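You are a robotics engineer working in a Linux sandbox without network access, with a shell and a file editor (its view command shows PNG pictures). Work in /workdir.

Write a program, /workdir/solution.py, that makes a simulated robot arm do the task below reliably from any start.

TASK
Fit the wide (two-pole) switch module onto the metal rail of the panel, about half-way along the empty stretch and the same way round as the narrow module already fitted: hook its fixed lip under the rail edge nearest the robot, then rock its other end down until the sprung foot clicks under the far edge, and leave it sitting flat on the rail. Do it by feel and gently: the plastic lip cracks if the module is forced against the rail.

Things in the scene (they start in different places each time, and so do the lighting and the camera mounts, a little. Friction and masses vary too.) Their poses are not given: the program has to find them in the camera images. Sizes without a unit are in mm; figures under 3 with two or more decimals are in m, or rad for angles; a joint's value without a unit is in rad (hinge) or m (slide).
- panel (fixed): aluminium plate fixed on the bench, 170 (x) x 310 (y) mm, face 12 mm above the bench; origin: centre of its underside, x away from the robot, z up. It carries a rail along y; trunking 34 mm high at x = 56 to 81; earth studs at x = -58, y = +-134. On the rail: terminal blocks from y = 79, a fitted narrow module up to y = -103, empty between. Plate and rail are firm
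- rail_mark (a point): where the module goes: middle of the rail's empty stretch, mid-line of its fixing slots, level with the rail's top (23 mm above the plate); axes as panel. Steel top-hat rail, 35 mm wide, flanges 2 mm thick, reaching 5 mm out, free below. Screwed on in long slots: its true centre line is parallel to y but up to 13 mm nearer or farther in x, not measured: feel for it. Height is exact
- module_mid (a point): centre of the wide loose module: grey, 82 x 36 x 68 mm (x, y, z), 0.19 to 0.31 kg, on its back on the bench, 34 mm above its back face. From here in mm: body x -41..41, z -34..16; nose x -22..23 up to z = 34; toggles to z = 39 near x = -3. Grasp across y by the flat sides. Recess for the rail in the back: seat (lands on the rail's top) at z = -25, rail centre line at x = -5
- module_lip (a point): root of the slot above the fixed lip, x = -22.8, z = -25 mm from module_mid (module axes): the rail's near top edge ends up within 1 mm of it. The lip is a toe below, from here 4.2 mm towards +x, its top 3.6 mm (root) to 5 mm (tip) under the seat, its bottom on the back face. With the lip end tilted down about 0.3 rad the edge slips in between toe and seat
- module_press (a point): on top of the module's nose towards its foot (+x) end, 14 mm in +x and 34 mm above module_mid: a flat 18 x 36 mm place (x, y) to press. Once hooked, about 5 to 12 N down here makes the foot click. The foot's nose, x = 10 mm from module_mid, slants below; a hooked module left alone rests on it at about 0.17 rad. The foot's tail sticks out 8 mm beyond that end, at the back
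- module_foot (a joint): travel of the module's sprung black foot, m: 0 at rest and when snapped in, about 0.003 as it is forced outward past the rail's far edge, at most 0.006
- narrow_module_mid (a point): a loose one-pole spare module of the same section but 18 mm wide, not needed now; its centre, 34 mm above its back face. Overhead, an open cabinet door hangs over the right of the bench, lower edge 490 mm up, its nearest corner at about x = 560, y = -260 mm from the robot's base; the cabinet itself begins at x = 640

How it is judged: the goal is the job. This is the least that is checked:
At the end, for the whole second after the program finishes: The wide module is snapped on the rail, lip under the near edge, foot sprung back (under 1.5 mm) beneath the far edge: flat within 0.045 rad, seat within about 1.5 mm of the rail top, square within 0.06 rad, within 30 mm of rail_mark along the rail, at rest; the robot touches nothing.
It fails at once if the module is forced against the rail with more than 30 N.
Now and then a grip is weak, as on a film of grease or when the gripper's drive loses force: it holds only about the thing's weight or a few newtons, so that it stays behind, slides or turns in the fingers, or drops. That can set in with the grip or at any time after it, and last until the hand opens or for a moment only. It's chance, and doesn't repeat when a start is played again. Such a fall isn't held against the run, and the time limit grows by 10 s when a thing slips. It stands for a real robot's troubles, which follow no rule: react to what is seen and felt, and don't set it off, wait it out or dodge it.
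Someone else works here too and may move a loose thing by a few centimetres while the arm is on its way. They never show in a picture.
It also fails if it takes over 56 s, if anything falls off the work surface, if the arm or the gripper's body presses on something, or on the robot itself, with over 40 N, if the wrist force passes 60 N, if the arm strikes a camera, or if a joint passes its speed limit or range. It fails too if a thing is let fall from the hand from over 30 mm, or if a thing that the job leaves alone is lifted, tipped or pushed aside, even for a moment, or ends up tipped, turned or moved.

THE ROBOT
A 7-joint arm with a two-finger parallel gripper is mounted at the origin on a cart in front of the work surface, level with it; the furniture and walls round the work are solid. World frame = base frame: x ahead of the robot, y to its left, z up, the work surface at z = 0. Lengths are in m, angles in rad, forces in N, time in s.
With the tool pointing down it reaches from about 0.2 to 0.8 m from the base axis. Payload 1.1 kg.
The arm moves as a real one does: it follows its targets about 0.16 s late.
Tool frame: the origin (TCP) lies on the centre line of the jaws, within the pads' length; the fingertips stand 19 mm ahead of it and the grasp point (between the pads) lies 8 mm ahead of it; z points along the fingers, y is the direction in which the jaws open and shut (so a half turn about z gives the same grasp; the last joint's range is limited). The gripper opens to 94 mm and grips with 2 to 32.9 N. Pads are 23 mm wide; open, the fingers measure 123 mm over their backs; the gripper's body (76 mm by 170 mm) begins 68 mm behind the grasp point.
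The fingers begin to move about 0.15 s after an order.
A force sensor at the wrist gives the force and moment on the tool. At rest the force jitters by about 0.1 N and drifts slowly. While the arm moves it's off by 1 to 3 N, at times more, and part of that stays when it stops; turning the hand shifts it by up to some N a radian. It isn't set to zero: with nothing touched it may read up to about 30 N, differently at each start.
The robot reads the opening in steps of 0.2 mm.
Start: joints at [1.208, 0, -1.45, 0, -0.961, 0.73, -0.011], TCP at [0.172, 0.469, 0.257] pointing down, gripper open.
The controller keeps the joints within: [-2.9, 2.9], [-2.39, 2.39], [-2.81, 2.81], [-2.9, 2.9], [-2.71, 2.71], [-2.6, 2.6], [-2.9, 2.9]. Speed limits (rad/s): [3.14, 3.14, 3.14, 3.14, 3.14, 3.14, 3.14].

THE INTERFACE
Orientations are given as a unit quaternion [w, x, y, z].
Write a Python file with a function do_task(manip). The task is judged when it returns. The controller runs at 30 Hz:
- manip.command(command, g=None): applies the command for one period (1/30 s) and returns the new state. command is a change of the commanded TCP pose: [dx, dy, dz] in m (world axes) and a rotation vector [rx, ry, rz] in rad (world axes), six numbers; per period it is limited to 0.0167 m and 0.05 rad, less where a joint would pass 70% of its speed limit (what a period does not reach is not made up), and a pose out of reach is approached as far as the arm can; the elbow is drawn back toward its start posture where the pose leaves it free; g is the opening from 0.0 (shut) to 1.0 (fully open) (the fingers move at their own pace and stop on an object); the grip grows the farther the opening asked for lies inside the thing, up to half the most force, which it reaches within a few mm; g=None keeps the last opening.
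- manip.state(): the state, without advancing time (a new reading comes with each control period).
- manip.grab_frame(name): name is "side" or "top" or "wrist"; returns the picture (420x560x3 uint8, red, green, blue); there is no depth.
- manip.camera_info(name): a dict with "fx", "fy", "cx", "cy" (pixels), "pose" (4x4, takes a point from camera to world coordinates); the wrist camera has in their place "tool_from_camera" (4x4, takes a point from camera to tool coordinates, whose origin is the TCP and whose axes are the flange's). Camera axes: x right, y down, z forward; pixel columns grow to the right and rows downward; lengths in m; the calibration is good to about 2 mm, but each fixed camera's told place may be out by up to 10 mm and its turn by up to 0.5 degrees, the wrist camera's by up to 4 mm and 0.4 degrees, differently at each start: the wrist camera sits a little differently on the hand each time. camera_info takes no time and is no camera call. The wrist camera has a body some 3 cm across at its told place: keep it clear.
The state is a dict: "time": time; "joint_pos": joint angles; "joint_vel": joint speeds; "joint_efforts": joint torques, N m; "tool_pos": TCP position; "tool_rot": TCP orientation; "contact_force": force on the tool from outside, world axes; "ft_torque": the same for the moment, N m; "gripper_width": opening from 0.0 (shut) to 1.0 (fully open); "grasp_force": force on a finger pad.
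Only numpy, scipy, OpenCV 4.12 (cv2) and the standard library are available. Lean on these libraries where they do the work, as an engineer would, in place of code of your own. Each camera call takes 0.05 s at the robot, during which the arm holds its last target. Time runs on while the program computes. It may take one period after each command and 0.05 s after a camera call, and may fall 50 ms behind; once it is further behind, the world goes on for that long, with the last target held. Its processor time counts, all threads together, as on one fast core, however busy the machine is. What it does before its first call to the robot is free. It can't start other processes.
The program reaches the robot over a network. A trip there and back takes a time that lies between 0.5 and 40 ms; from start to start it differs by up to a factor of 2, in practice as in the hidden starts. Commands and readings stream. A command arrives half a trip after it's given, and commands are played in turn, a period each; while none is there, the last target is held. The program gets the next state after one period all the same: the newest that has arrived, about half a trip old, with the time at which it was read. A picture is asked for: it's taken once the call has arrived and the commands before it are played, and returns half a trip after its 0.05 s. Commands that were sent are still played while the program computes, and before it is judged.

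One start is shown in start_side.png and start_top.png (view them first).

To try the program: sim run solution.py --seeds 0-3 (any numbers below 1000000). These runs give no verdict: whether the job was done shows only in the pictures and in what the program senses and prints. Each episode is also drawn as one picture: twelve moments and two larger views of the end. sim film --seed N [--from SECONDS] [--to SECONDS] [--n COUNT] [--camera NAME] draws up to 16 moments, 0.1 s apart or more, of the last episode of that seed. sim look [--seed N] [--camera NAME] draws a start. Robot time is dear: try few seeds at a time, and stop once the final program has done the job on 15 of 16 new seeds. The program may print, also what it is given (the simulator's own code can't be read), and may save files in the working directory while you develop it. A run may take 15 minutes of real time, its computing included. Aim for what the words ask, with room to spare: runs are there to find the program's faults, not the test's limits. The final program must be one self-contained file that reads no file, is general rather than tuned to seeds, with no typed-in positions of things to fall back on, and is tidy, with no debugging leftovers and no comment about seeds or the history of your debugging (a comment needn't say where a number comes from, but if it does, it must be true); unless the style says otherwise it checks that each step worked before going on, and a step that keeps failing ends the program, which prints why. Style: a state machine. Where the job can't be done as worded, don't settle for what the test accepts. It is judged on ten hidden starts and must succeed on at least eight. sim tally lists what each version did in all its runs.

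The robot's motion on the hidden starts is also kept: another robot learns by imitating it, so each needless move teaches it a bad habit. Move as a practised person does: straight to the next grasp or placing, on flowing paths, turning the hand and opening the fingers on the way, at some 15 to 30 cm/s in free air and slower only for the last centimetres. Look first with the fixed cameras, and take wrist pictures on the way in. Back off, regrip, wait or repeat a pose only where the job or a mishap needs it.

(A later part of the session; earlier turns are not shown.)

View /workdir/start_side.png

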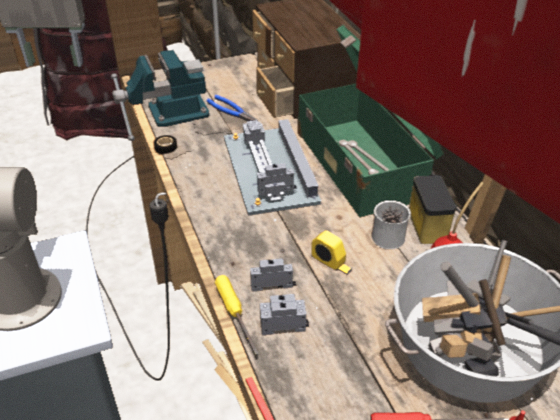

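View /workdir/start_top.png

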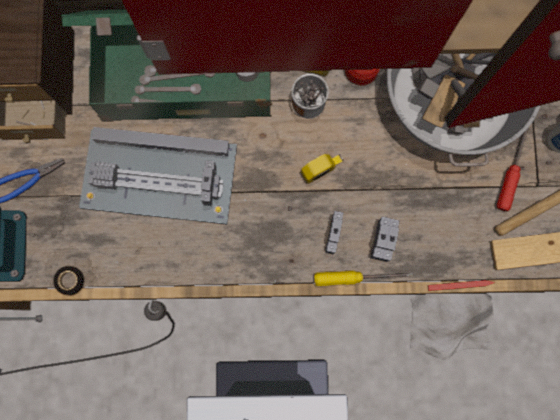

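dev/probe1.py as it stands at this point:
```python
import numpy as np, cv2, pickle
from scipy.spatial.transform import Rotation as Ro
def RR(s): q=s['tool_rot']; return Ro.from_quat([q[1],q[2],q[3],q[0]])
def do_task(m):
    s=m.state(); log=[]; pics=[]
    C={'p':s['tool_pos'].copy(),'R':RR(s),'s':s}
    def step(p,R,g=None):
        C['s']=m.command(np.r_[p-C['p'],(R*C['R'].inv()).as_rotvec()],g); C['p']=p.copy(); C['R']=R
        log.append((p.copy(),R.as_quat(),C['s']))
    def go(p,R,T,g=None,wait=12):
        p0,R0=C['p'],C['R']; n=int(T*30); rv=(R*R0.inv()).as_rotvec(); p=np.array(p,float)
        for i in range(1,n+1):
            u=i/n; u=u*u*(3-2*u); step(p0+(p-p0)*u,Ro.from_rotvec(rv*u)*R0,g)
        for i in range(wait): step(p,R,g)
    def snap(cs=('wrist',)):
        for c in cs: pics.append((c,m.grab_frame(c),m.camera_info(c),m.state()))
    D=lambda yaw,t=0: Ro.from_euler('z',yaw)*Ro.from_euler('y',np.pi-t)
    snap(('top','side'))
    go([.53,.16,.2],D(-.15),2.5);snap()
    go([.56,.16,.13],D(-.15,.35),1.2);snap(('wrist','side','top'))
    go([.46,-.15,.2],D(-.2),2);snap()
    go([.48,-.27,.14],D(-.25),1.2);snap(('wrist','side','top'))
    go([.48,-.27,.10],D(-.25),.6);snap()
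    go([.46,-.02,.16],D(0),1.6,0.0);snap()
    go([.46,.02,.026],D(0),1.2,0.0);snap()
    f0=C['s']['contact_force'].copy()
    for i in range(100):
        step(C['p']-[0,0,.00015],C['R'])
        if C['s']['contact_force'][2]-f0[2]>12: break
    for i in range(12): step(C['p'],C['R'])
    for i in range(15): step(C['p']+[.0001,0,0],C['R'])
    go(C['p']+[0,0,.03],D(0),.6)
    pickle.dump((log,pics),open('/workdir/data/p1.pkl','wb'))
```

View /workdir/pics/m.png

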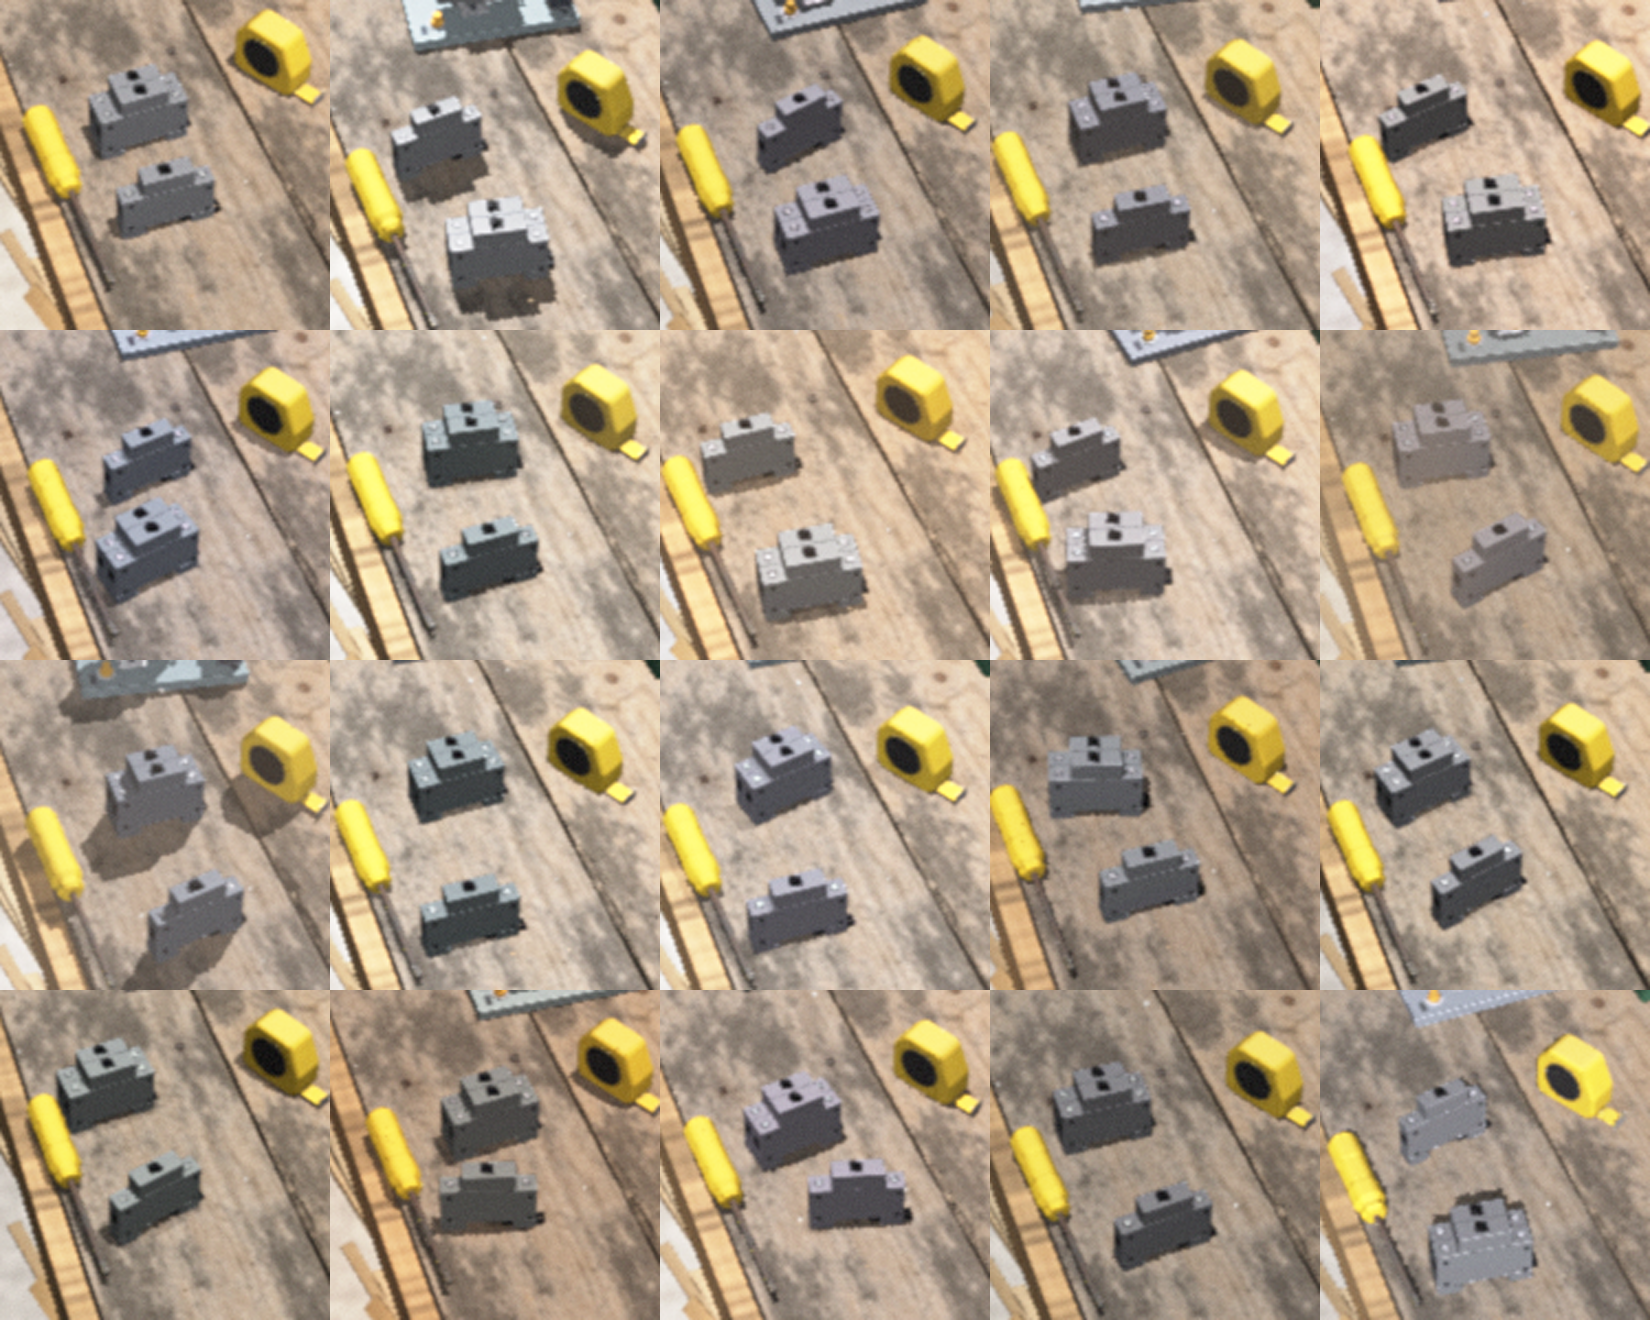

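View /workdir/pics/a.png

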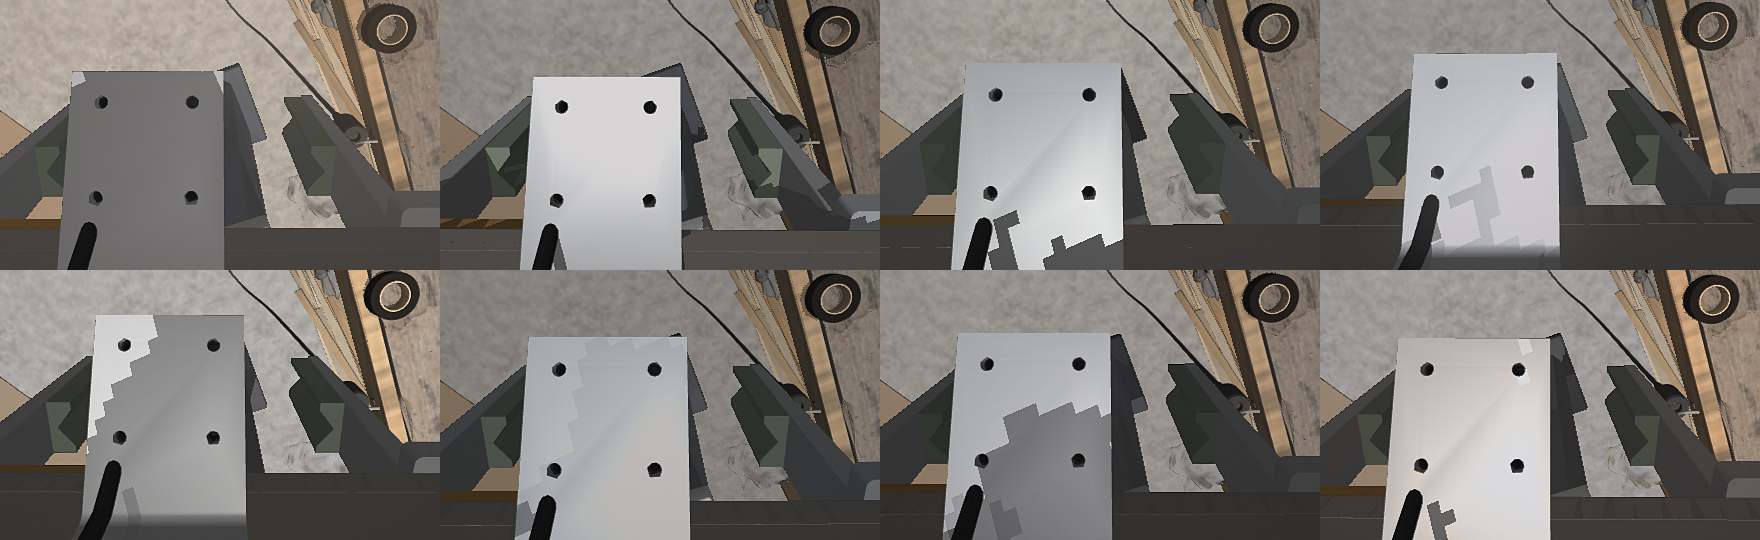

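```bash
cd /workdir; cat > dev/vis.py <<'E'
import itertools
import cv2
import numpy as np
from scipy.spatial.transform import Rotation

MM = 1e-3


def frame(pos, rot=np.eye(3)):
    pose = np.eye(4)
    pose[:3, :3], pose[:3, 3] = rot, pos
    return pose


def turn(yaw, tilt=0.0):
    """Rotation by yaw about the vertical, with the +x end raised by tilt."""
    return Rotation.from_euler("ZY", [yaw, -tilt]).as_matrix()


def yaw_of(pose):
    return np.arctan2(-pose[0, 1], pose[1, 1])


def apply(pose, points):
    return np.asarray(points) @ pose[:3, :3].T + pose[:3, 3]


class Shape:
    """A union of boxes (corners in mm), with points sampled along their edges."""

    def __init__(self, boxes, spacing):
        self.boxes = np.array(boxes, float) * MM
        rows = []
        for box, axis in itertools.product(self.boxes, range(3)):
            a, b = (axis + 1) % 3, (axis + 2) % 3
            count = max(2, round((box[1, axis] - box[0, axis]) / spacing))
            for i, j, k in itertools.product((0, 1), (0, 1), range(count)):
                point = np.empty(3)
                point[axis] = box[0, axis] + (k + 0.5) / count * (box[1, axis] - box[0, axis])
                point[a], point[b] = box[i, a], box[j, b]
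                rows.append([point, np.eye(3)[axis], np.eye(3)[a] * (2 * i - 1), np.eye(3)[b] * (2 * j - 1)])
        self.points, self.along, self.face_a, self.face_b = np.array(rows).transpose(1, 0, 2)

    def outline(self, pose, view):
        """World points on the visible silhouette, their pixels and outward image normals."""
        inverse = np.linalg.inv(pose)
        eye = apply(inverse, view.pose[:3, 3])
        sight = eye - self.points
        rim = ((self.face_a * sight).sum(1) > 0) != ((self.face_b * sight).sum(1) > 0)
        points = self.points[rim]
        pixels, ahead, outside = (view.project(apply(pose, points + shift * MM))
                                  for shift in (0, self.along[rim], (self.face_a + self.face_b)[rim]))
        normals = (ahead - pixels)[:, ::-1] * [1, -1]
        normals *= np.sign((normals * (outside - pixels)).sum(1))[:, None]
        normals /= np.linalg.norm(normals, axis=1)[:, None] + 1e-12
        rays = view.rays(pixels + 2 * normals) @ inverse[:3, :3].T
        cuts = (self.boxes - eye)[None] / (rays[:, None, None] + 1e-12)
        covered = (cuts.min(2).max(2) < cuts.max(2).min(2)).any(1)
        keep = ~covered & view.shows(pixels)
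        return apply(pose, points[keep]), pixels[keep], normals[keep]


def module_shape(half_width):
    w = half_width
    return Shape([[(-41, -w, -34), (41, w, 16)], [(-22, -w, 16), (23, w, 34)],
                  [(41, -7, -34), (49, 7, -29)]], 4 * MM)


WIDE, NARROW = module_shape(18), module_shape(9)
PANEL = Shape([[(-85, -155, 0), (85, 155, 12)], [(56, -145, 12), (81, 145, 46)]], 8 * MM)


class View:
    """A picture with its camera model. Blueness, log(blue / red), is the same in light and
    shade, and sets the grey parts off from the wooden bench."""

    def __init__(self, image, info, pose, rows=None):
        self.image = image[:rows]
        self.pose = pose
        self.focal = np.array([info["fx"], info["fy"]])
        self.centre = np.array([info["cx"], info["cy"]])
        smooth = cv2.GaussianBlur(self.image.astype(np.float32), (0, 0), 0.8) + 3
        self.blueness = np.log(smooth[..., 2] / smooth[..., 0])

    def project(self, points):
        local = (points - self.pose[:3, 3]) @ self.pose[:3, :3]
        return local[..., :2] / local[..., 2:] * self.focal + self.centre

    def rays(self, pixels):
        flat = (np.atleast_2d(pixels) - self.centre) / self.focal
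        return np.c_[flat, np.ones(len(flat))] @ self.pose[:3, :3].T

    def on_plane(self, pixels, height):
        rays = self.rays(pixels)
        return self.pose[:3, 3] + rays * ((height - self.pose[2, 3]) / rays[:, 2:])

    def shows(self, pixels):
        return ((pixels > 3) & (pixels < np.array(self.image.shape[1::-1]) - 4)).all(-1)


def sample(plane, pixels):
    return cv2.remap(plane, pixels.astype(np.float32), None, cv2.INTER_LINEAR, borderMode=cv2.BORDER_REPLICATE)


def edge_offsets(view, pixels, normals, reach):
    """Distance along each normal to the clearest grey-to-wood step, and whether there is one."""
    steps = np.arange(-reach - 2, reach + 2.1, 0.5)
    profile = sample(view.blueness, pixels[:, None] + steps[:, None] * normals[:, None])
    profile = np.maximum(profile, np.median(profile[:, -1]) - 0.05)
    drop = profile[:, :-8] + profile[:, 2:-6] - profile[:, 6:-2] - profile[:, 8:]
    steps = steps[4:-4]
    best = np.argmax(drop * (1 - 0.3 * (steps / reach) ** 2), axis=1)
    peak = drop[np.arange(len(best)), best]
    weight = np.maximum(drop - 0.6 * peak[:, None], 0) * (np.abs(steps - steps[best, None]) <= 2)
    return weight @ steps / (weight.sum(1) + 1e-9), peak > 0.08


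def fit_outline(shape, pose, view, reaches, free=(0, 1, 5)):
    """Move the shape until its silhouette lies on the picture's."""
    free = list(free)
    for reach in reaches:
        points, pixels, normals = shape.outline(pose, view)
        if len(points) < 12:
            return pose, 0.0
        offsets, found = edge_offsets(view, pixels, normals, reach)
        arms = points - pose[:3, 3]
        motions = [np.broadcast_to(e, arms.shape) for e in np.eye(3)] + [np.cross(e, arms) / 0.05 for e in np.eye(3)]
        jacobian = np.stack([((view.project(points + motions[i] * MM) - pixels) * normals).sum(1) for i in free], 1)
        step = np.zeros(6)
        for scale in (reach, reach / 2, reach / 4):
            weight = found / (1 + ((offsets - jacobian @ step[free]) / scale) ** 2) ** 2
            weighted = jacobian.T * weight
            step[free] = np.linalg.solve(weighted @ jacobian + 0.05 * np.eye(len(free)), weighted @ offsets)
        pose = frame(pose[:3, 3] + step[:3] * MM, Rotation.from_rotvec(step[3:] * MM / 0.05).as_matrix() @ pose[:3, :3])
    return pose, np.mean(found & (np.abs(offsets - jacobian @ step[free]) < 1.2))


def grey_patches(view, height, length, width):
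    """Poses of the patches of about the given size that are bluer than the bench; x lies along `length`."""
    bench = np.percentile(view.blueness[::4, ::4], 35)
    poses = []
    for level in np.arange(0.06, 0.28, 0.035):
        mask = cv2.morphologyEx((view.blueness > bench + level).astype(np.uint8), cv2.MORPH_OPEN, np.ones((3, 3)))
        for contour in cv2.findContours(mask, cv2.RETR_LIST, cv2.CHAIN_APPROX_SIMPLE)[0]:
            if cv2.contourArea(contour) < 150:
                continue
            corners = view.on_plane(contour[:, 0], height)[:, :2]
            centre, size, angle = cv2.minAreaRect(corners.astype(np.float32))
            for (l, w), yaw in ((size, angle), (size[::-1], angle - 90)):
                known = any(np.hypot(*(pose[:2, 3] - centre)) < 6 * MM for pose in poses)
                if length[0] < l < length[1] and width[0] < w < width[1] and not known:
                    poses.append(frame([*centre, height], turn(np.radians((yaw + 90) % 180 - 90))))
    return poses
E
cat > dev/t1.py <<'E'
import sys,pickle,time; sys.path.insert(0,'dev')
from vis import *
np.set_printoptions(precision=4,suppress=True,linewidth=200)
log,pics=pickle.load(open('data/p1.pkl','rb'))
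def tool(s): q=s['tool_rot']; return frame(s['tool_pos'],Rotation.from_quat([*q[1:],q[0]]).as_matrix())
def draw(im,sh,p,v,k=1):
    for u in sh.outline(p,v)[1]: cv2.circle(im,tuple(((u+.5)*k).astype(int)),1,(0,0,255),-1)
ti=pics[0][2]
for s in [0]+list(range(2,14)):
    im=pics[0][1] if s==0 else cv2.imread(f'looks/top_{s}.png')[:,:,::-1].copy()
    t=time.time(); v=View(im,ti,ti['pose']); print('seed',s)
    for p in grey_patches(v,.012,(.15,.21),(.28,.35)):
        p[2,3]=0; p,sc=fit_outline(PANEL,p,v,(6,3,3)); print(' panel',p[:3,3],round(yaw_of(p),3),round(sc,2))
    for p in grey_patches(v,.034,(.07,.11),(.012,.07)):
        r=[fit_outline(sh,p,v,(5,3,3)) for sh in (WIDE,NARROW)]
        print(' mod',*[(q[:2,3],round(yaw_of(q),3),round(sc,2)) for q,sc in r])
    print(time.time()-t)
out=[]
for i,sh,p0 in [(2,PANEL,frame([.59,.16,0],turn(-.15))),(3,PANEL,frame([.59,.16,0],turn(-.15))),(6,WIDE,frame([.485,-.27,.034],turn(-.25))),(7,WIDE,frame([.485,-.27,.034],turn(-.25))),(10,WIDE,frame([.485,-.27,.034],turn(-.25))),(11,PANEL,frame([.59,.16,0],turn(-.15)))]:
    c,im,inf,s=pics[i]; v=View(im,inf,tool(s)@inf['tool_from_camera'],224)
    for fr in ((0,1,5),(0,1,2,5)):
        t=time.time();p,sc=fit_outline(sh,p0,v,(24,12,6,3,3),fr); print(i,p[:3,3],round(yaw_of(p),3),round(sc,2),time.time()-t)
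    o=cv2.resize(im[:240,:,::-1],None,fx=1.5,fy=1.5); draw(o,sh,p,v,1.5); out.append(o)
cv2.imwrite('pics/a.png',np.vstack([np.hstack(out[i:i+2]) for i in (0,2,4)]))
E
python3 dev/t1.py | sed 's/np.float64//g;s/array//g'
```

View /workdir/pics/a.png

```text
seed 0
 panel [0.6026 0.1665 0.    ] -0.171 0.96
 panel [ 0.733  -0.4005  0.    ] -0.647 0.12
 panel [ 0.7124 -0.4029  0.    ] -0.403 0.17
 mod (([ 0.4673, -0.1071]), (-0.51), (0.36)) (([ 0.4675, -0.1098]), (-0.202), (0.89))
 mod (([ 0.4824, -0.2776]), (-0.328), (0.96)) (([ 0.4805, -0.2847]), (-0.277), (0.53))
 mod (([0.7402, 0.1444]), (-1.476), (0.14)) (([0.739 , 0.1421]), (-1.488), (0.35))
 mod (([ 0.819 , -0.4737]), (1.506), (0.38)) (([ 0.8252, -0.4689]), (1.804), (0.4))
 mod (([0.5947, 0.4906]), (-1.378), (0.18)) (([0.6039, 0.4853]), (-1.156), (0.33))
 mod (([ 0.7924, -0.3646]), (-1.393), (0.13)) (([ 0.8038, -0.3711]), (-1.256), (0.15))
 mod (([0.5956, 0.5041]), (-1.326), (0.34)) (([0.596 , 0.5037]), (-0.972), (0.67))
 mod (([ 0.8225, -0.4698]), (-1.023), (0.41)) (([ 0.8286, -0.4726]), (-1.27), (0.43))
0.06062030792236328
seed 2
 panel [0.5979 0.1816 0.    ] -0.111 0.86
 panel [ 0.7653 -0.3776  0.    ] -0.571 0.13
 panel [ 0.7407 -0.3783  0.    ] -0.307 0.14
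 mod (([ 0.4747, -0.1021]), (-0.232), (0.42)) (([ 0.4773, -0.1065]), (0.095), (0.91))
 mod (([ 0.4876, -0.2364]), (-0.21), (0.89)) (([ 0.488 , -0.2399]), (0.063), (0.35))
 mod (([ 0.7218, -0.5947]), (-0.063), (0.43)) (([ 0.7167, -0.5915]), (-0.062), (0.27))
 mod (([ 0.8575, -0.4269]), (-1.501), (0.3)) (([ 0.8608, -0.4354]), (-1.561), (0.35))
 mod (([0.5943, 0.484 ]), (-1.242), (0.21)) (([0.6015, 0.492 ]), (-1.111), (0.31))
 mod (([0.5931, 0.5103]), (-1.365), (0.31)) (([0.594 , 0.5095]), (-0.976), (0.6))
 mod (([0.765 , 0.2822]), (-1.242), (0.2)) (([0.7609, 0.2839]), (-1.373), (0.31))
 mod (([ 0.8564, -0.4321]), (-0.707), (0.63)) (([ 0.8562, -0.4295]), (-0.981), (0.49))
0.06547164916992188
seed 3
 panel [0.5929 0.17   0.    ] 0.042 0.95
 panel [ 0.7563 -0.3898  0.    ] -0.572 0.11
 panel [0.5929 0.17   0.    ] 0.042 0.95
 panel [ 0.7359 -0.3879  0.    ] -0.393 0.16
 mod (([ 0.4834, -0.2448]), (-0.003), (0.91)) (([ 0.4839, -0.2508]), (0.114), (0.48))
 mod (([ 0.4951, -0.1277]), (-0.081), (0.42)) (([ 0.4976, -0.1319]), (0.265), (0.93))
 mod (([0.7544, 0.1465]), (-1.564), (0.22)) (([0.7495, 0.1462]), (-1.491), (0.25))
 mod (([ 0.8458, -0.4481]), (-1.53), (0.24)) (([ 0.8478, -0.4501]), (-1.49), (0.4))
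 mod (([0.5992, 0.5056]), (-1.321), (0.29)) (([0.6001, 0.5065]), (-0.955), (0.61))
 mod (([0.7704, 0.2784]), (-1.222), (0.22)) (([0.7641, 0.2762]), (-1.255), (0.33))
 mod (([ 0.8233, -0.3569]), (-0.789), (0.21)) (([ 0.8299, -0.3523]), (-0.963), (0.36))
0.05530118942260742
seed 4
 panel [ 0.7288 -0.3726  0.    ] -0.555 0.13
 panel [0.5945 0.2169 0.    ] -0.114 0.95
 panel [ 0.7254 -0.3721  0.    ] -0.548 0.17
 panel [ 0.7116 -0.3726  0.    ] -0.307 0.16
 mod (([ 0.4749, -0.102 ]), (-0.001), (0.98)) (([ 0.4751, -0.1032]), (0.263), (0.49))
 mod (([ 0.6948, -0.5917]), (0.043), (0.51)) (([ 0.6943, -0.5877]), (0.131), (0.51))
 mod (([0.7169, 0.1705]), (-1.392), (0.14)) (([0.7197, 0.1705]), (-1.473), (0.37))
 mod (([ 0.8176, -0.4375]), (-1.459), (0.43)) (([ 0.8258, -0.4382]), (-1.541), (0.28))
 mod (([ 0.4565, -0.2175]), (-0.257), (0.38)) (([ 0.4565, -0.2251]), (-0.086), (0.83))
 mod (([0.5933, 0.5003]), (-1.071), (0.19)) (([0.5849, 0.5032]), (-0.913), (0.42))
 mod (([ 0.7552, -0.3858]), (-0.276), (0.29)) (([ 0.7617, -0.3902]), (-0.072), (0.37))
 mod (([0.7596, 0.2254]), (1.421), (0.18)) (([0.7661, 0.2242]), (1.626), (0.32))
 mod (([ 0.8223, -0.433 ]), (-0.931), (0.42)) (([ 0.8292, -0.4288]), (-0.763), (0.08))
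 mod (([ 0.3037, -0.3779]), (-0.702), (0.16)) (([ 0.2953, -0.3751]), (-0.793), (0.0))
 mod (([ 0.7355, -0.0808]), (-1.431), (0.22)) (([ 0.7269, -0.0782]), (-1.121), (0.17))
 mod (([ 0.667, -0.47 ]), (-0.986), (0.37)) (([ 0.6546, -0.4641]), (-1.072), (0.34))
0.0801396369934082
seed 5
 panel [0.6079 0.2353 0.    ] -0.065 0.56
 panel [ 0.7457 -0.3732  0.    ] -0.574 0.12
 panel [ 0.7204 -0.3776  0.    ] -0.318 0.15
 mod (([ 0.4509, -0.0862]), (0.581), (0.16)) (([ 0.4527, -0.0889]), (0.209), (0.91))
 mod (([ 0.4738, -0.2202]), (-0.213), (0.58)) (([ 0.4733, -0.2273]), (-0.148), (0.47))
 mod (([ 0.6981, -0.5916]), (-0.011), (0.27)) (([ 0.6986, -0.5855]), (0.072), (0.28))
 mod (([ 0.8344, -0.4232]), (-1.467), (0.28)) (([ 0.8349, -0.4327]), (-1.41), (0.3))
 mod (([0.5865, 0.5108]), (-1.343), (0.34)) (([0.5868, 0.5097]), (-0.97), (0.67))
 mod (([ 0.8355, -0.4296]), (-0.692), (0.56)) (([ 0.836 , -0.4282]), (-0.954), (0.49))
 mod (([ 0.3067, -0.3836]), (-1.023), (0.02)) (([ 0.3088, -0.3927]), (-0.81), (0.06))
 mod (([ 0.8333, -0.4321]), (-0.814), (0.52)) (([ 0.8363, -0.4282]), (-0.96), (0.49))
 mod (([ 0.2508, -0.3143]), (1.377), (0.02)) (([ 0.2429, -0.3133]), (1.469), (0.0))
0.06675291061401367
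seed 6
 panel [0.6207 0.1891 0.    ] -0.063 0.91
 panel [ 0.7475 -0.3839  0.    ] -0.57 0.13
 panel [ 0.7259 -0.3833  0.    ] -0.311 0.14
 mod (([ 0.459 , -0.2138]), (0.196), (0.61)) (([ 0.4598, -0.2191]), (0.207), (0.54))
 mod (([ 0.4925, -0.114 ]), (-0.228), (0.36)) (([ 0.4955, -0.1183]), (0.111), (0.83))
 mod (([ 0.667 , -0.5718]), (-0.139), (0.2)) (([ 0.6897, -0.5914]), (-0.003), (0.27))
 mod (([ 0.299 , -0.3937]), (-0.157), (0.0)) (([ 0.299 , -0.3937]), (-0.157), (0.0))
 mod (([0.6213, 0.5129]), (-1.437), (0.22)) (([0.6253, 0.5039]), (-1.123), (0.35))
 mod (([0.7808, 0.2773]), (-1.321), (0.24)) (([0.7762, 0.2755]), (-1.295), (0.27))
 mod (([ 0.8207, -0.3507]), (-0.674), (0.46)) (([ 0.8272, -0.3457]), (-1.123), (0.27))
 mod (([0.7748, 0.2803]), (-1.724), (0.3)) (([0.7682, 0.2756]), (-1.592), (0.37))
0.0556337833404541
seed 7
 panel [0.6205 0.2751 0.    ] -0.075 0.79
 panel [ 0.7443 -0.3632  0.    ] -0.371 0.21
 mod (([ 0.4784, -0.2208]), (-0.289), (0.39)) (([ 0.4789, -0.224 ]), (0.04), (0.84))
 mod (([ 0.4843, -0.564 ]), (-0.013), (0.14)) (([ 0.4866, -0.5887]), (-0.003), (0.54))
 mod (([ 0.5044, -0.0924]), (-0.119), (0.93)) (([ 0.5048, -0.0932]), (0.15), (0.52))
 mod (([0.6442, 0.5162]), (-1.114), (0.19)) (([0.6364, 0.5154]), (-1.003), (0.4))
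 mod (([ 0.7211, -0.5847]), (0.12), (0.47)) (([ 0.7199, -0.5771]), (0.125), (0.39))
 mod (([0.6458, 0.5176]), (-0.99), (0.35)) (([0.6364, 0.5154]), (-1.0), (0.36))
 mod (([0.8124, 0.2447]), (1.407), (0.18)) (([0.8087, 0.2461]), (1.562), (0.33))
 mod (([0.7797, 0.3141]), (-1.297), (0.26)) (([0.7767, 0.3141]), (-1.265), (0.36))
 mod (([ 0.8559, -0.4321]), (-1.117), (0.45)) (([ 0.8521, -0.4374]), (-1.133), (0.34))
0.05540275573730469
seed 8
 panel [0.5846 0.2596 0.    ] 0.122 0.95
 panel [ 0.7493 -0.3682  0.    ] -0.579 0.12
 panel [ 0.7394 -0.3723  0.    ] -0.467 0.21
 panel [ 0.7381 -0.3727  0.    ] -0.454 0.23
 mod (([ 0.4524, -0.1165]), (-0.023), (0.54)) (([ 0.4533, -0.1067]), (-0.044), (0.94))
 mod (([ 0.4604, -0.2485]), (-0.16), (0.88)) (([ 0.4596, -0.2554]), (-0.117), (0.59))
 mod (([ 0.7011, -0.5897]), (0.034), (0.31)) (([ 0.6986, -0.585 ]), (-0.006), (0.15))
 mod (([ 0.8378, -0.4229]), (-1.499), (0.35)) (([ 0.837 , -0.4252]), (-1.625), (0.2))
 mod (([0.5838, 0.4856]), (-1.356), (0.19)) (([0.5894, 0.5011]), (-1.129), (0.36))
 mod (([ 0.8371, -0.4272]), (-0.701), (0.67)) (([ 0.8437, -0.4207]), (-0.69), (0.27))
 mod (([ 0.8372, -0.4273]), (-0.696), (0.67)) (([ 0.8312, -0.4344]), (-0.68), (0.46))
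 mod (([ 0.302 , -0.3872]), (-0.871), (0.09)) (([ 0.3019, -0.3848]), (-1.103), (0.02))
 mod (([0.8158, 0.1982]), (-1.539), (0.22)) (([0.8071, 0.2011]), (-1.477), (0.44))
0.06140017509460449
seed 9
 panel [0.6223 0.1628 0.    ] 0.082 0.75
 panel [ 0.748  -0.3997  0.    ] -0.648 0.13
 panel [ 0.7341 -0.4062  0.    ] -0.474 0.2
 mod (([ 0.4549, -0.1369]), (0.156), (0.48)) (([ 0.4545, -0.1268]), (0.14), (0.91))
 mod (([ 0.8377, -0.4453]), (1.686), (0.32)) (([ 0.843, -0.452]), (1.417), (0.3))
 mod (([ 0.4513, -0.2427]), (-0.321), (0.8)) (([ 0.4506, -0.2461]), (-0.086), (0.38))
 mod (([0.829 , 0.1656]), (-1.598), (0.2)) (([0.8206, 0.1642]), (-1.498), (0.37))
 mod (([0.6045, 0.4933]), (-1.315), (0.3)) (([0.6053, 0.4934]), (-0.987), (0.53))
 mod (([0.7825, 0.1827]), (-1.567), (0.33)) (([0.7907, 0.1913]), (-1.634), (0.3))
 mod (([0.8292, 0.1622]), (-1.579), (0.23)) (([0.8209, 0.1536]), (-1.54), (0.39))
 mod (([0.6345, 0.0514]), (0.065), (0.08)) (([0.6357, 0.0362]), (0.086), (0.24))
0.05248689651489258
seed 10
 panel [0.6212 0.1962 0.    ] -0.097 0.85
 panel [ 0.7528 -0.3487  0.    ] -0.554 0.15
 panel [ 0.7305 -0.353   0.    ] -0.331 0.13
 mod (([ 0.4784, -0.0721]), (-0.092), (0.93)) (([ 0.4767, -0.0662]), (0.008), (0.36))
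 mod (([ 0.4871, -0.1978]), (0.232), (0.52)) (([ 0.4894, -0.2059]), (0.265), (0.82))
 mod (([0.6242, 0.5042]), (-0.962), (0.27)) (([0.6138, 0.5031]), (-0.954), (0.39))
 mod (([0.7533, 0.1842]), (-1.639), (0.21)) (([0.7501, 0.1903]), (-1.53), (0.14))
 mod (([ 0.7103, -0.5738]), (0.009), (0.33)) (([ 0.7057, -0.5746]), (-0.097), (0.21))
 mod (([ 0.8424, -0.4043]), (-1.514), (0.31)) (([ 0.844 , -0.4133]), (-1.482), (0.44))
 mod (([ 0.843 , -0.4095]), (-0.749), (0.53)) (([ 0.8511, -0.4038]), (-0.69), (0.18))
 mod (([ 0.3143, -0.3532]), (-0.705), (0.0)) (([ 0.3143, -0.3532]), (-0.705), (0.0))
 mod (([0.7622, 0.3086]), (-1.11), (0.15)) (([0.7544, 0.3049]), (-1.269), (0.24))
 mod (([ 0.4831, -0.5797]), (-0.164), (0.59)) (([ 0.4857, -0.579 ]), (0.016), (0.45))
 mod (([0.6035, 0.0908]), (-0.037), (0.02)) (([0.6008, 0.086 ]), (-0.0), (0.02))
0.0661928653717041
seed 11
 panel [0.5706 0.1983 0.    ] -0.169 0.75
 panel [ 0.7261 -0.3941  0.    ] -0.661 0.13
 panel [ 0.7027 -0.3936  0.    ] -0.329 0.19
 mod (([ 0.4761, -0.1114]), (-0.013), (0.93)) (([ 0.475 , -0.1099]), (0.217), (0.54))
 mod (([0.7248, 0.1472]), (-1.496), (0.15)) (([0.7289, 0.1469]), (-1.539), (0.42))
 mod (([ 0.8139, -0.4478]), (1.609), (0.23)) (([ 0.8169, -0.4603]), (1.611), (0.15))
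 mod (([ 0.4621, -0.2652]), (0.17), (0.46)) (([ 0.4603, -0.2554]), (0.159), (0.9))
 mod (([0.765 , 0.1991]), (-1.606), (0.27)) (([0.7729, 0.2067]), (-1.579), (0.27))
 mod (([0.5857, 0.5126]), (-1.376), (0.34)) (([0.5855, 0.5105]), (-0.994), (0.67))
 mod (([0.7493, 0.2799]), (-1.135), (0.18)) (([0.742 , 0.2784]), (-1.288), (0.23))
 mod (([ 0.7344, -0.1056]), (-1.11), (0.12)) (([ 0.7259, -0.0994]), (-0.77), (0.37))
 mod (([0.8096, 0.1734]), (-1.589), (0.21)) (([0.802 , 0.1705]), (-1.526), (0.4))
 mod (([ 0.8121, -0.4535]), (-0.744), (0.67)) (([ 0.8144, -0.4515]), (-1.021), (0.42))
0.06486392021179199
seed 12
 panel [0.6001 0.252  0.    ] -0.144 0.71
 panel [ 0.7315 -0.3768  0.    ] -0.598 0.16
 panel [0.5997 0.2498 0.    ] -0.145 0.7
 panel [ 0.7048 -0.3805  0.    ] -0.313 0.16
 mod (([0.4262, 0.0464]), (1.043), (0.02)) (([0.4305, 0.0444]), (1.222), (0.0))
 mod (([ 0.4703, -0.5681]), (-0.104), (0.4)) (([ 0.447 , -0.5898]), (-0.071), (0.58))
 mod (([ 0.4929, -0.0862]), (-0.036), (0.8)) (([ 0.4938, -0.0941]), (0.011), (0.49))
 mod (([ 0.6747, -0.5872]), (-0.07), (0.4)) (([ 0.6722, -0.5843]), (-0.01), (0.26))
 mod (([ 0.8164, -0.4288]), (1.626), (0.27)) (([ 0.8198, -0.4356]), (1.545), (0.25))
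 mod (([ 0.4491, -0.2287]), (-0.143), (0.41)) (([ 0.4497, -0.2381]), (-0.092), (0.82))
 mod (([0.7839, 0.2007]), (1.508), (0.36)) (([0.7938, 0.2032]), (1.541), (0.3))
 mod (([ 0.2611, -0.0598]), (1.57), (0.0)) (([ 0.2611, -0.0598]), (1.57), (0.0))
 mod (([ 0.3248, -0.5243]), (1.532), (0.44)) (([ 0.3265, -0.5251]), (1.32), (0.26))
 mod (([0.344, 0.156]), (1.542), (0.4)) (([0.3327, 0.1608]), (1.571), (0.0))
 mod (([0.3273, 0.4193]), (0.255), (0.19)) (([0.3251, 0.4221]), (0.192), (0.06))
 mod (([0.3295, 0.491 ]), (0.166), (0.18)) (([0.3251, 0.4842]), (0.046), (0.1))
 mod (([0.6128, 0.4892]), (-1.391), (0.3)) (([0.6209, 0.4939]), (-1.181), (0.33))
 mod (([0.7717, 0.2812]), (-1.172), (0.18)) (([0.7652, 0.2776]), (-1.326), (0.26))
 mod (([0.614 , 0.5154]), (-1.417), (0.32)) (([0.614 , 0.5122]), (-1.086), (0.54))
 mod (([0.668 , 0.3383]), (1.502), (0.33)) (([0.6769, 0.3371]), (1.49), (0.31))
0.10311675071716309
seed 13
 panel [0.6332 0.2337 0.    ] -0.06 0.95
 panel [ 0.7733 -0.3941  0.    ] -0.627 0.11
 panel [ 0.7536 -0.3991  0.    ] -0.335 0.16
 mod (([ 0.477 , -0.2483]), (-0.2), (0.39)) (([ 0.4765, -0.2558]), (-0.062), (0.94))
 mod (([ 0.516 , -0.0996]), (0.189), (0.98)) (([ 0.5168, -0.1018]), (0.466), (0.48))
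 mod (([0.7744, 0.153 ]), (-1.647), (0.31)) (([0.765 , 0.1491]), (-1.434), (0.24))
 mod (([ 0.8683, -0.451 ]), (1.571), (0.32)) (([ 0.8699, -0.4621]), (1.588), (0.44))
 mod (([0.6106, 0.4819]), (-1.198), (0.21)) (([0.6179, 0.4892]), (-1.144), (0.31))
 mod (([0.2369, 0.4571]), (-1.44), (0.0)) (([0.2369, 0.4571]), (-1.44), (0.0))
 mod (([ 0.3379, -0.3961]), (-0.586), (0.19)) (([ 0.3277, -0.3936]), (-0.667), (0.0))
 mod (([0.6088, 0.5109]), (-1.324), (0.36)) (([0.6092, 0.5102]), (-0.946), (0.65))
 mod (([0.782 , 0.2786]), (-1.316), (0.2)) (([0.7749, 0.2771]), (-1.247), (0.19))
 mod (([ 0.8648, -0.4607]), (-1.107), (0.36)) (([ 0.8696, -0.4507]), (-1.054), (0.45))
 mod (([0.565 , 0.2944]), (1.419), (0.17)) (([0.5667, 0.293 ]), (1.664), (0.33))
0.07109975814819336
2 [0.5927 0.1693 0.    ] -0.156 0.91 0.005004405975341797
2 [0.5927 0.1693 0.0004] -0.156 0.91 0.00401759147644043
3 [0.592  0.1671 0.    ] -0.156 0.67 0.004523277282714844
3 [ 0.5927  0.1677 -0.0013] -0.156 0.73 0.003451824188232422
6 [ 0.4766 -0.2729  0.034 ] -0.283 0.88 0.004578351974487305
6 [ 0.476  -0.2742  0.0305] -0.287 0.88 0.0035157203674316406
7 [ 0.4747 -0.2742  0.034 ] -0.273 0.96 0.0037033557891845703
7 [ 0.4746 -0.2742  0.032 ] -0.273 0.96 0.0036923885345458984
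10 [ 0.4748 -0.2744  0.034 ] -0.281 0.98 0.0034456253051757812
10 [ 0.4745 -0.2744  0.0302] -0.276 0.98 0.0031213760375976562
11 [0.5911 0.169  0.    ] -0.156 1.0 0.003368854522705078
11 [0.5914 0.1686 0.0019] -0.156 1.0 0.0030946731567382812
```

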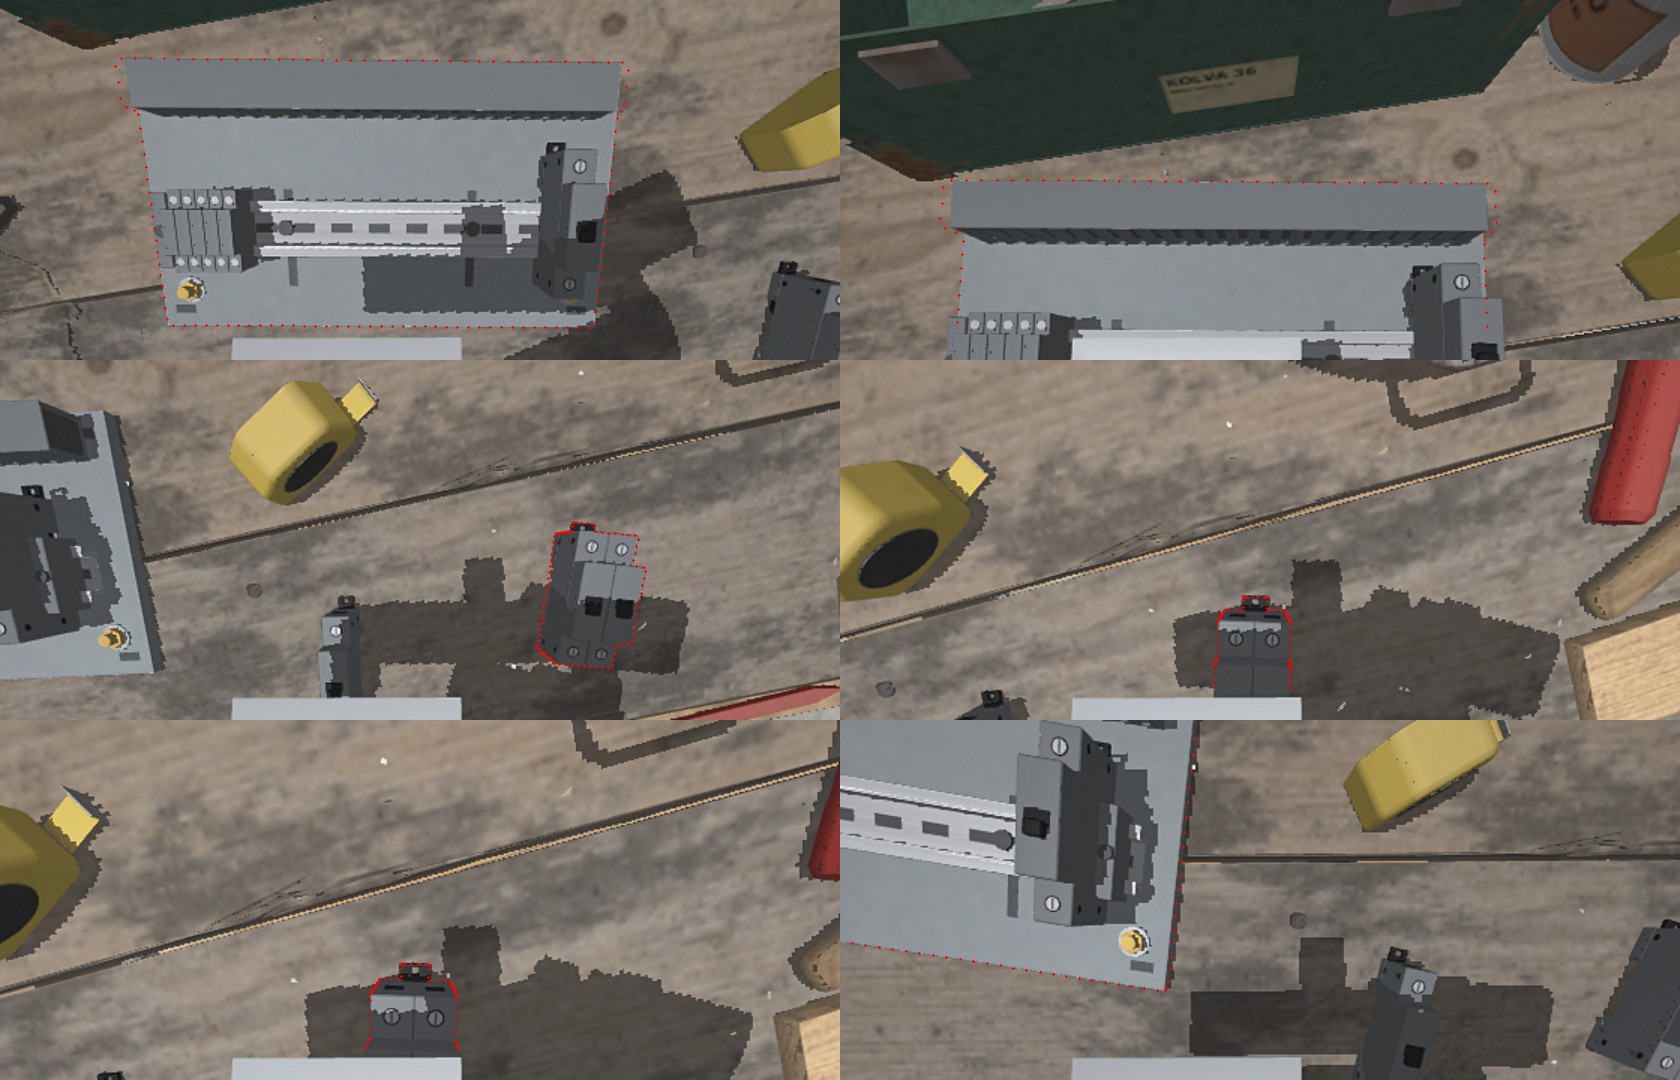

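```bash
cd /workdir; for s in $(seq 9 48); do f=$(sim look --seed $s --camera wrist | awk '{print $2}'); mv $f looks/wrist_$s.png; done
cat > dev/t2.py <<'E'
import sys,pickle,time; sys.path.insert(0,'dev')
from vis import *
np.set_printoptions(precision=2,suppress=True,linewidth=200)
log,pics=pickle.load(open('data/p1.pkl','rb'))
def holes(im,nom):
    g=np.log(im.astype(np.float32).mean(2)+5)
    dark=cv2.morphologyEx(g,cv2.MORPH_BLACKHAT,cv2.getStructuringElement(cv2.MORPH_ELLIPSE,(21,21)))>0.35
    n,l,st,c=cv2.connectedComponentsWithStats(dark.astype(np.uint8))
    ok=(st[:,4]>70)&(st[:,4]<200)&(abs(st[:,2]-13)<=3)&(abs(st[:,3]-13)<=3)
    c=c[ok]; d=np.linalg.norm(c[None]-nom[:,None],axis=2)
    return c[d.argmin(1)],d.min(1)
nom=np.array([[175,245],[266,245],[171,341],[266,341.]])
H=[]
for s in range(0,49):
    im=pics[2][1] if s==0 else cv2.imread(f'looks/wrist_{s}.png')
    h,d=holes(im,nom); print(s,h.ravel(),d.max().round(0), (h[1]-h[0])[0].round(1))
    if d.max()<35:H.append(h)
H=np.array(H); print(H.mean(0),H.std(0),(H.max(0)+H.min(0))/2,H.max(0)-H.min(0))
def tool(s): q=s['tool_rot']; return frame(s['tool_pos'],Rotation.from_quat([*q[1:],q[0]]).as_matrix())
c,im,inf,s=pics[2]; v=View(im,inf,tool(s)@inf['tool_from_camera'],224)
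P=frame([.5927,.1693,0],turn(-.156))
for z in (.012,.035):
  xs=np.arange(-60,40,.25)*MM; ys=np.arange(-150,150,.25)*MM
  G=np.stack(np.broadcast_arrays(xs[::-1,None],ys[None,::-1],z),-1)
  r=sample(im[:,:,::-1].copy(),v.project(apply(P,G)))
  for x in range(-60,40,10): cv2.putText(r,str(x),(0,int((40-x)*4)),0,.4,(0,0,255)); cv2.line(r,(30,(40-x)*4),(60,(40-x)*4),(0,0,255))
  cv2.imwrite(f'pics/r{int(z*1000)}.png',r)
cv2.imwrite('pics/a.png',np.vstack([cv2.imread('pics/r12.png'),cv2.imread('pics/r35.png')]))
E
python3 dev/t2.py
```

View /workdir/pics/a.png

```text
0 [184.5  256.68 275.91 256.25 180.31 353.52 276.52 352.87] 16.0 91.4
1 [161.31 252.22 251.94 251.94 155.3  347.7  250.73 347.49] 17.0 90.6
2 [181.15 256.74 269.74 257.09 176.22 350.14 268.95 350.67] 13.0 88.6
3 [175.36 244.61 268.65 244.44 169.84 342.93 268.55 342.76] 3.0 93.3
4 [181.09 232.27 267.17 232.08 177.01 321.99 267.16 321.58] 20.0 86.1
5 [184.02 224.61 273.07 225.   179.27 317.21 272.77 317.49] 25.0 89.1
6 [178.62 249.28 274.11 248.91 173.68 350.06 274.25 349.68] 12.0 95.5
7 [166.58 243.97 258.43 243.63 161.35 340.4  257.82 340.3 ] 10.0 91.9
8 [166.57 248.91 258.07 249.28 160.62 345.34 256.79 345.68] 11.0 91.5
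9 [182.76 247.44 275.3  247.48 178.22 344.68 275.31 344.83] 10.0 92.5
10 [168.16 251.19 255.02 250.8  163.9  341.88 254.14 341.52] 12.0 86.9
11 [184.14 255.33 271.11 255.5  179.29 347.19 270.48 347.38] 14.0 87.0
12 [266.61 240.86 266.61 240.86 165.62 341.25 266.21 341.05] 92.0 0.0
13 [183.51 249.03 276.71 249.36 192.49 375.6  276.8  347.8 ] 41.0 93.2
14 [182.8  254.34 273.74 254.2  178.26 350.2  273.77 350.03] 12.0 90.9
15 [151.76 241.94 246.61 241.83 144.89 341.88 245.04 341.73] 26.0 94.8
16 [169.11 257.9  262.07 257.84 163.36 356.31 261.2  356.52] 17.0 93.0
17 [165.87 235.07 261.84 235.63 159.68 335.82 260.77 336.37] 13.0 96.0
18 [176.77 261.03 270.94 261.54 171.43 360.99 270.46 361.39] 21.0 94.2
19 [166.82 249.95 257.02 250.26 255.86 345.2  255.86 345.2 ] 85.0 90.2
20 [177.25 243.79 268.5  243.6  172.01 340.14 268.11 340.03] 3.0 91.2
21 [172.47 238.71 265.06 238.74 166.95 335.91 264.45 335.92] 7.0 92.6
22 [180.73 249.32 268.69 248.98 176.28 341.86 268.45 341.66] 7.0 88.0
23 [172.6  252.81 268.06 253.15 166.54 353.86 267.23 354.3 ] 14.0 95.5
24 [160.7  225.37 250.73 225.11 155.36 318.92 249.65 318.57] 28.0 90.0
25 [163.89 254.6  254.61 254.45 158.48 350.55 253.79 349.83] 16.0 90.7
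26 [174.13 259.76 265.06 260.05 168.61 356.18 264.33 356.45] 16.0 90.9
27 [189.77 240.28 277.87 240.25 185.26 332.81 277.94 332.97] 16.0 88.1
28 [167.47 233.35 256.64 233.5  162.2  326.44 255.66 326.27] 18.0 89.2
29 [175.29 259.88 268.02 259.42 175.29 259.88 268.33 357.56] 81.0 92.7
30 [182.71 253.65 269.9  253.41 178.17 345.48 269.98 345.16] 12.0 87.2
31 [189.92 231.92 189.92 231.92 184.74 327.99 281.61 328.77] 77.0 0.0
32 [173.19 244.16 266.83 244.6  167.41 342.72 266.06 343.13] 4.0 93.6
33 [178.68 222.87 270.   223.18 173.49 317.78 269.58 318.11] 23.0 91.3
34 [165.69 256.8  255.75 256.86 160.03 352.03 254.71 352.26] 16.0 90.1
35 [186.93 250.22 272.46 249.82 183.05 340.01 272.79 339.5 ] 13.0 85.5
36 [187.89 239.82 276.   239.7  184.01 331.85 276.16 331.75] 16.0 88.1
37 [174.91 245.26 261.18 245.37 170.05 335.63 260.52 336.14] 7.0 86.3
38 [180.37 254.69 272.   254.83 175.36 351.52 271.52 351.87] 12.0 91.6
39 [185.57 233.98 276.72 233.94 181.28 329.33 276.96 329.1 ] 16.0 91.1
40 [168.22 239.29 253.98 238.98 163.32 329.03 253.23 328.42] 18.0 85.8
41 [167.88 234.69 264.34 234.82 161.82 335.73 263.46 336.15] 13.0 96.5
42 [165.51 247.86 256.4  247.62 160.39 343.4  255.71 343.26] 11.0 90.9
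43 [172.5  230.62 265.   328.06 166.85 327.82 265.   328.06] 83.0 92.5
44 [155.87 247.99 250.34 247.82 149.16 347.84 249.02 347.74] 23.0 94.5
45 [176.77 250.75 264.56 250.77 171.68 343.26 263.82 343.38] 6.0 87.8
46 [173.41 232.94 265.67 232.82 265.56 328.84 265.56 328.84] 95.0 92.3
47 [174.13 229.12 260.98 229.2  169.01 319.4  260.07 319.9 ] 22.0 86.8
48 [163.6  224.86 253.79 224.97 158.07 318.42 252.59 318.41] 26.0 90.2
[[173.99 244.94]
 [264.62 244.93]
 [168.82 340.2 ]
 [264.06 340.2 ]] [[ 9.01 10.36]
 [ 8.35 10.33]
 [ 9.58 11.57]
 [ 8.78 11.59]] [[170.77 241.95]
 [262.24 242.36]
 [165.07 339.1 ]
 [261.49 339.44]] [[38.01 38.16]
 [31.26 38.37]
 [40.37 43.78]
 [32.9  43.9 ]]
```

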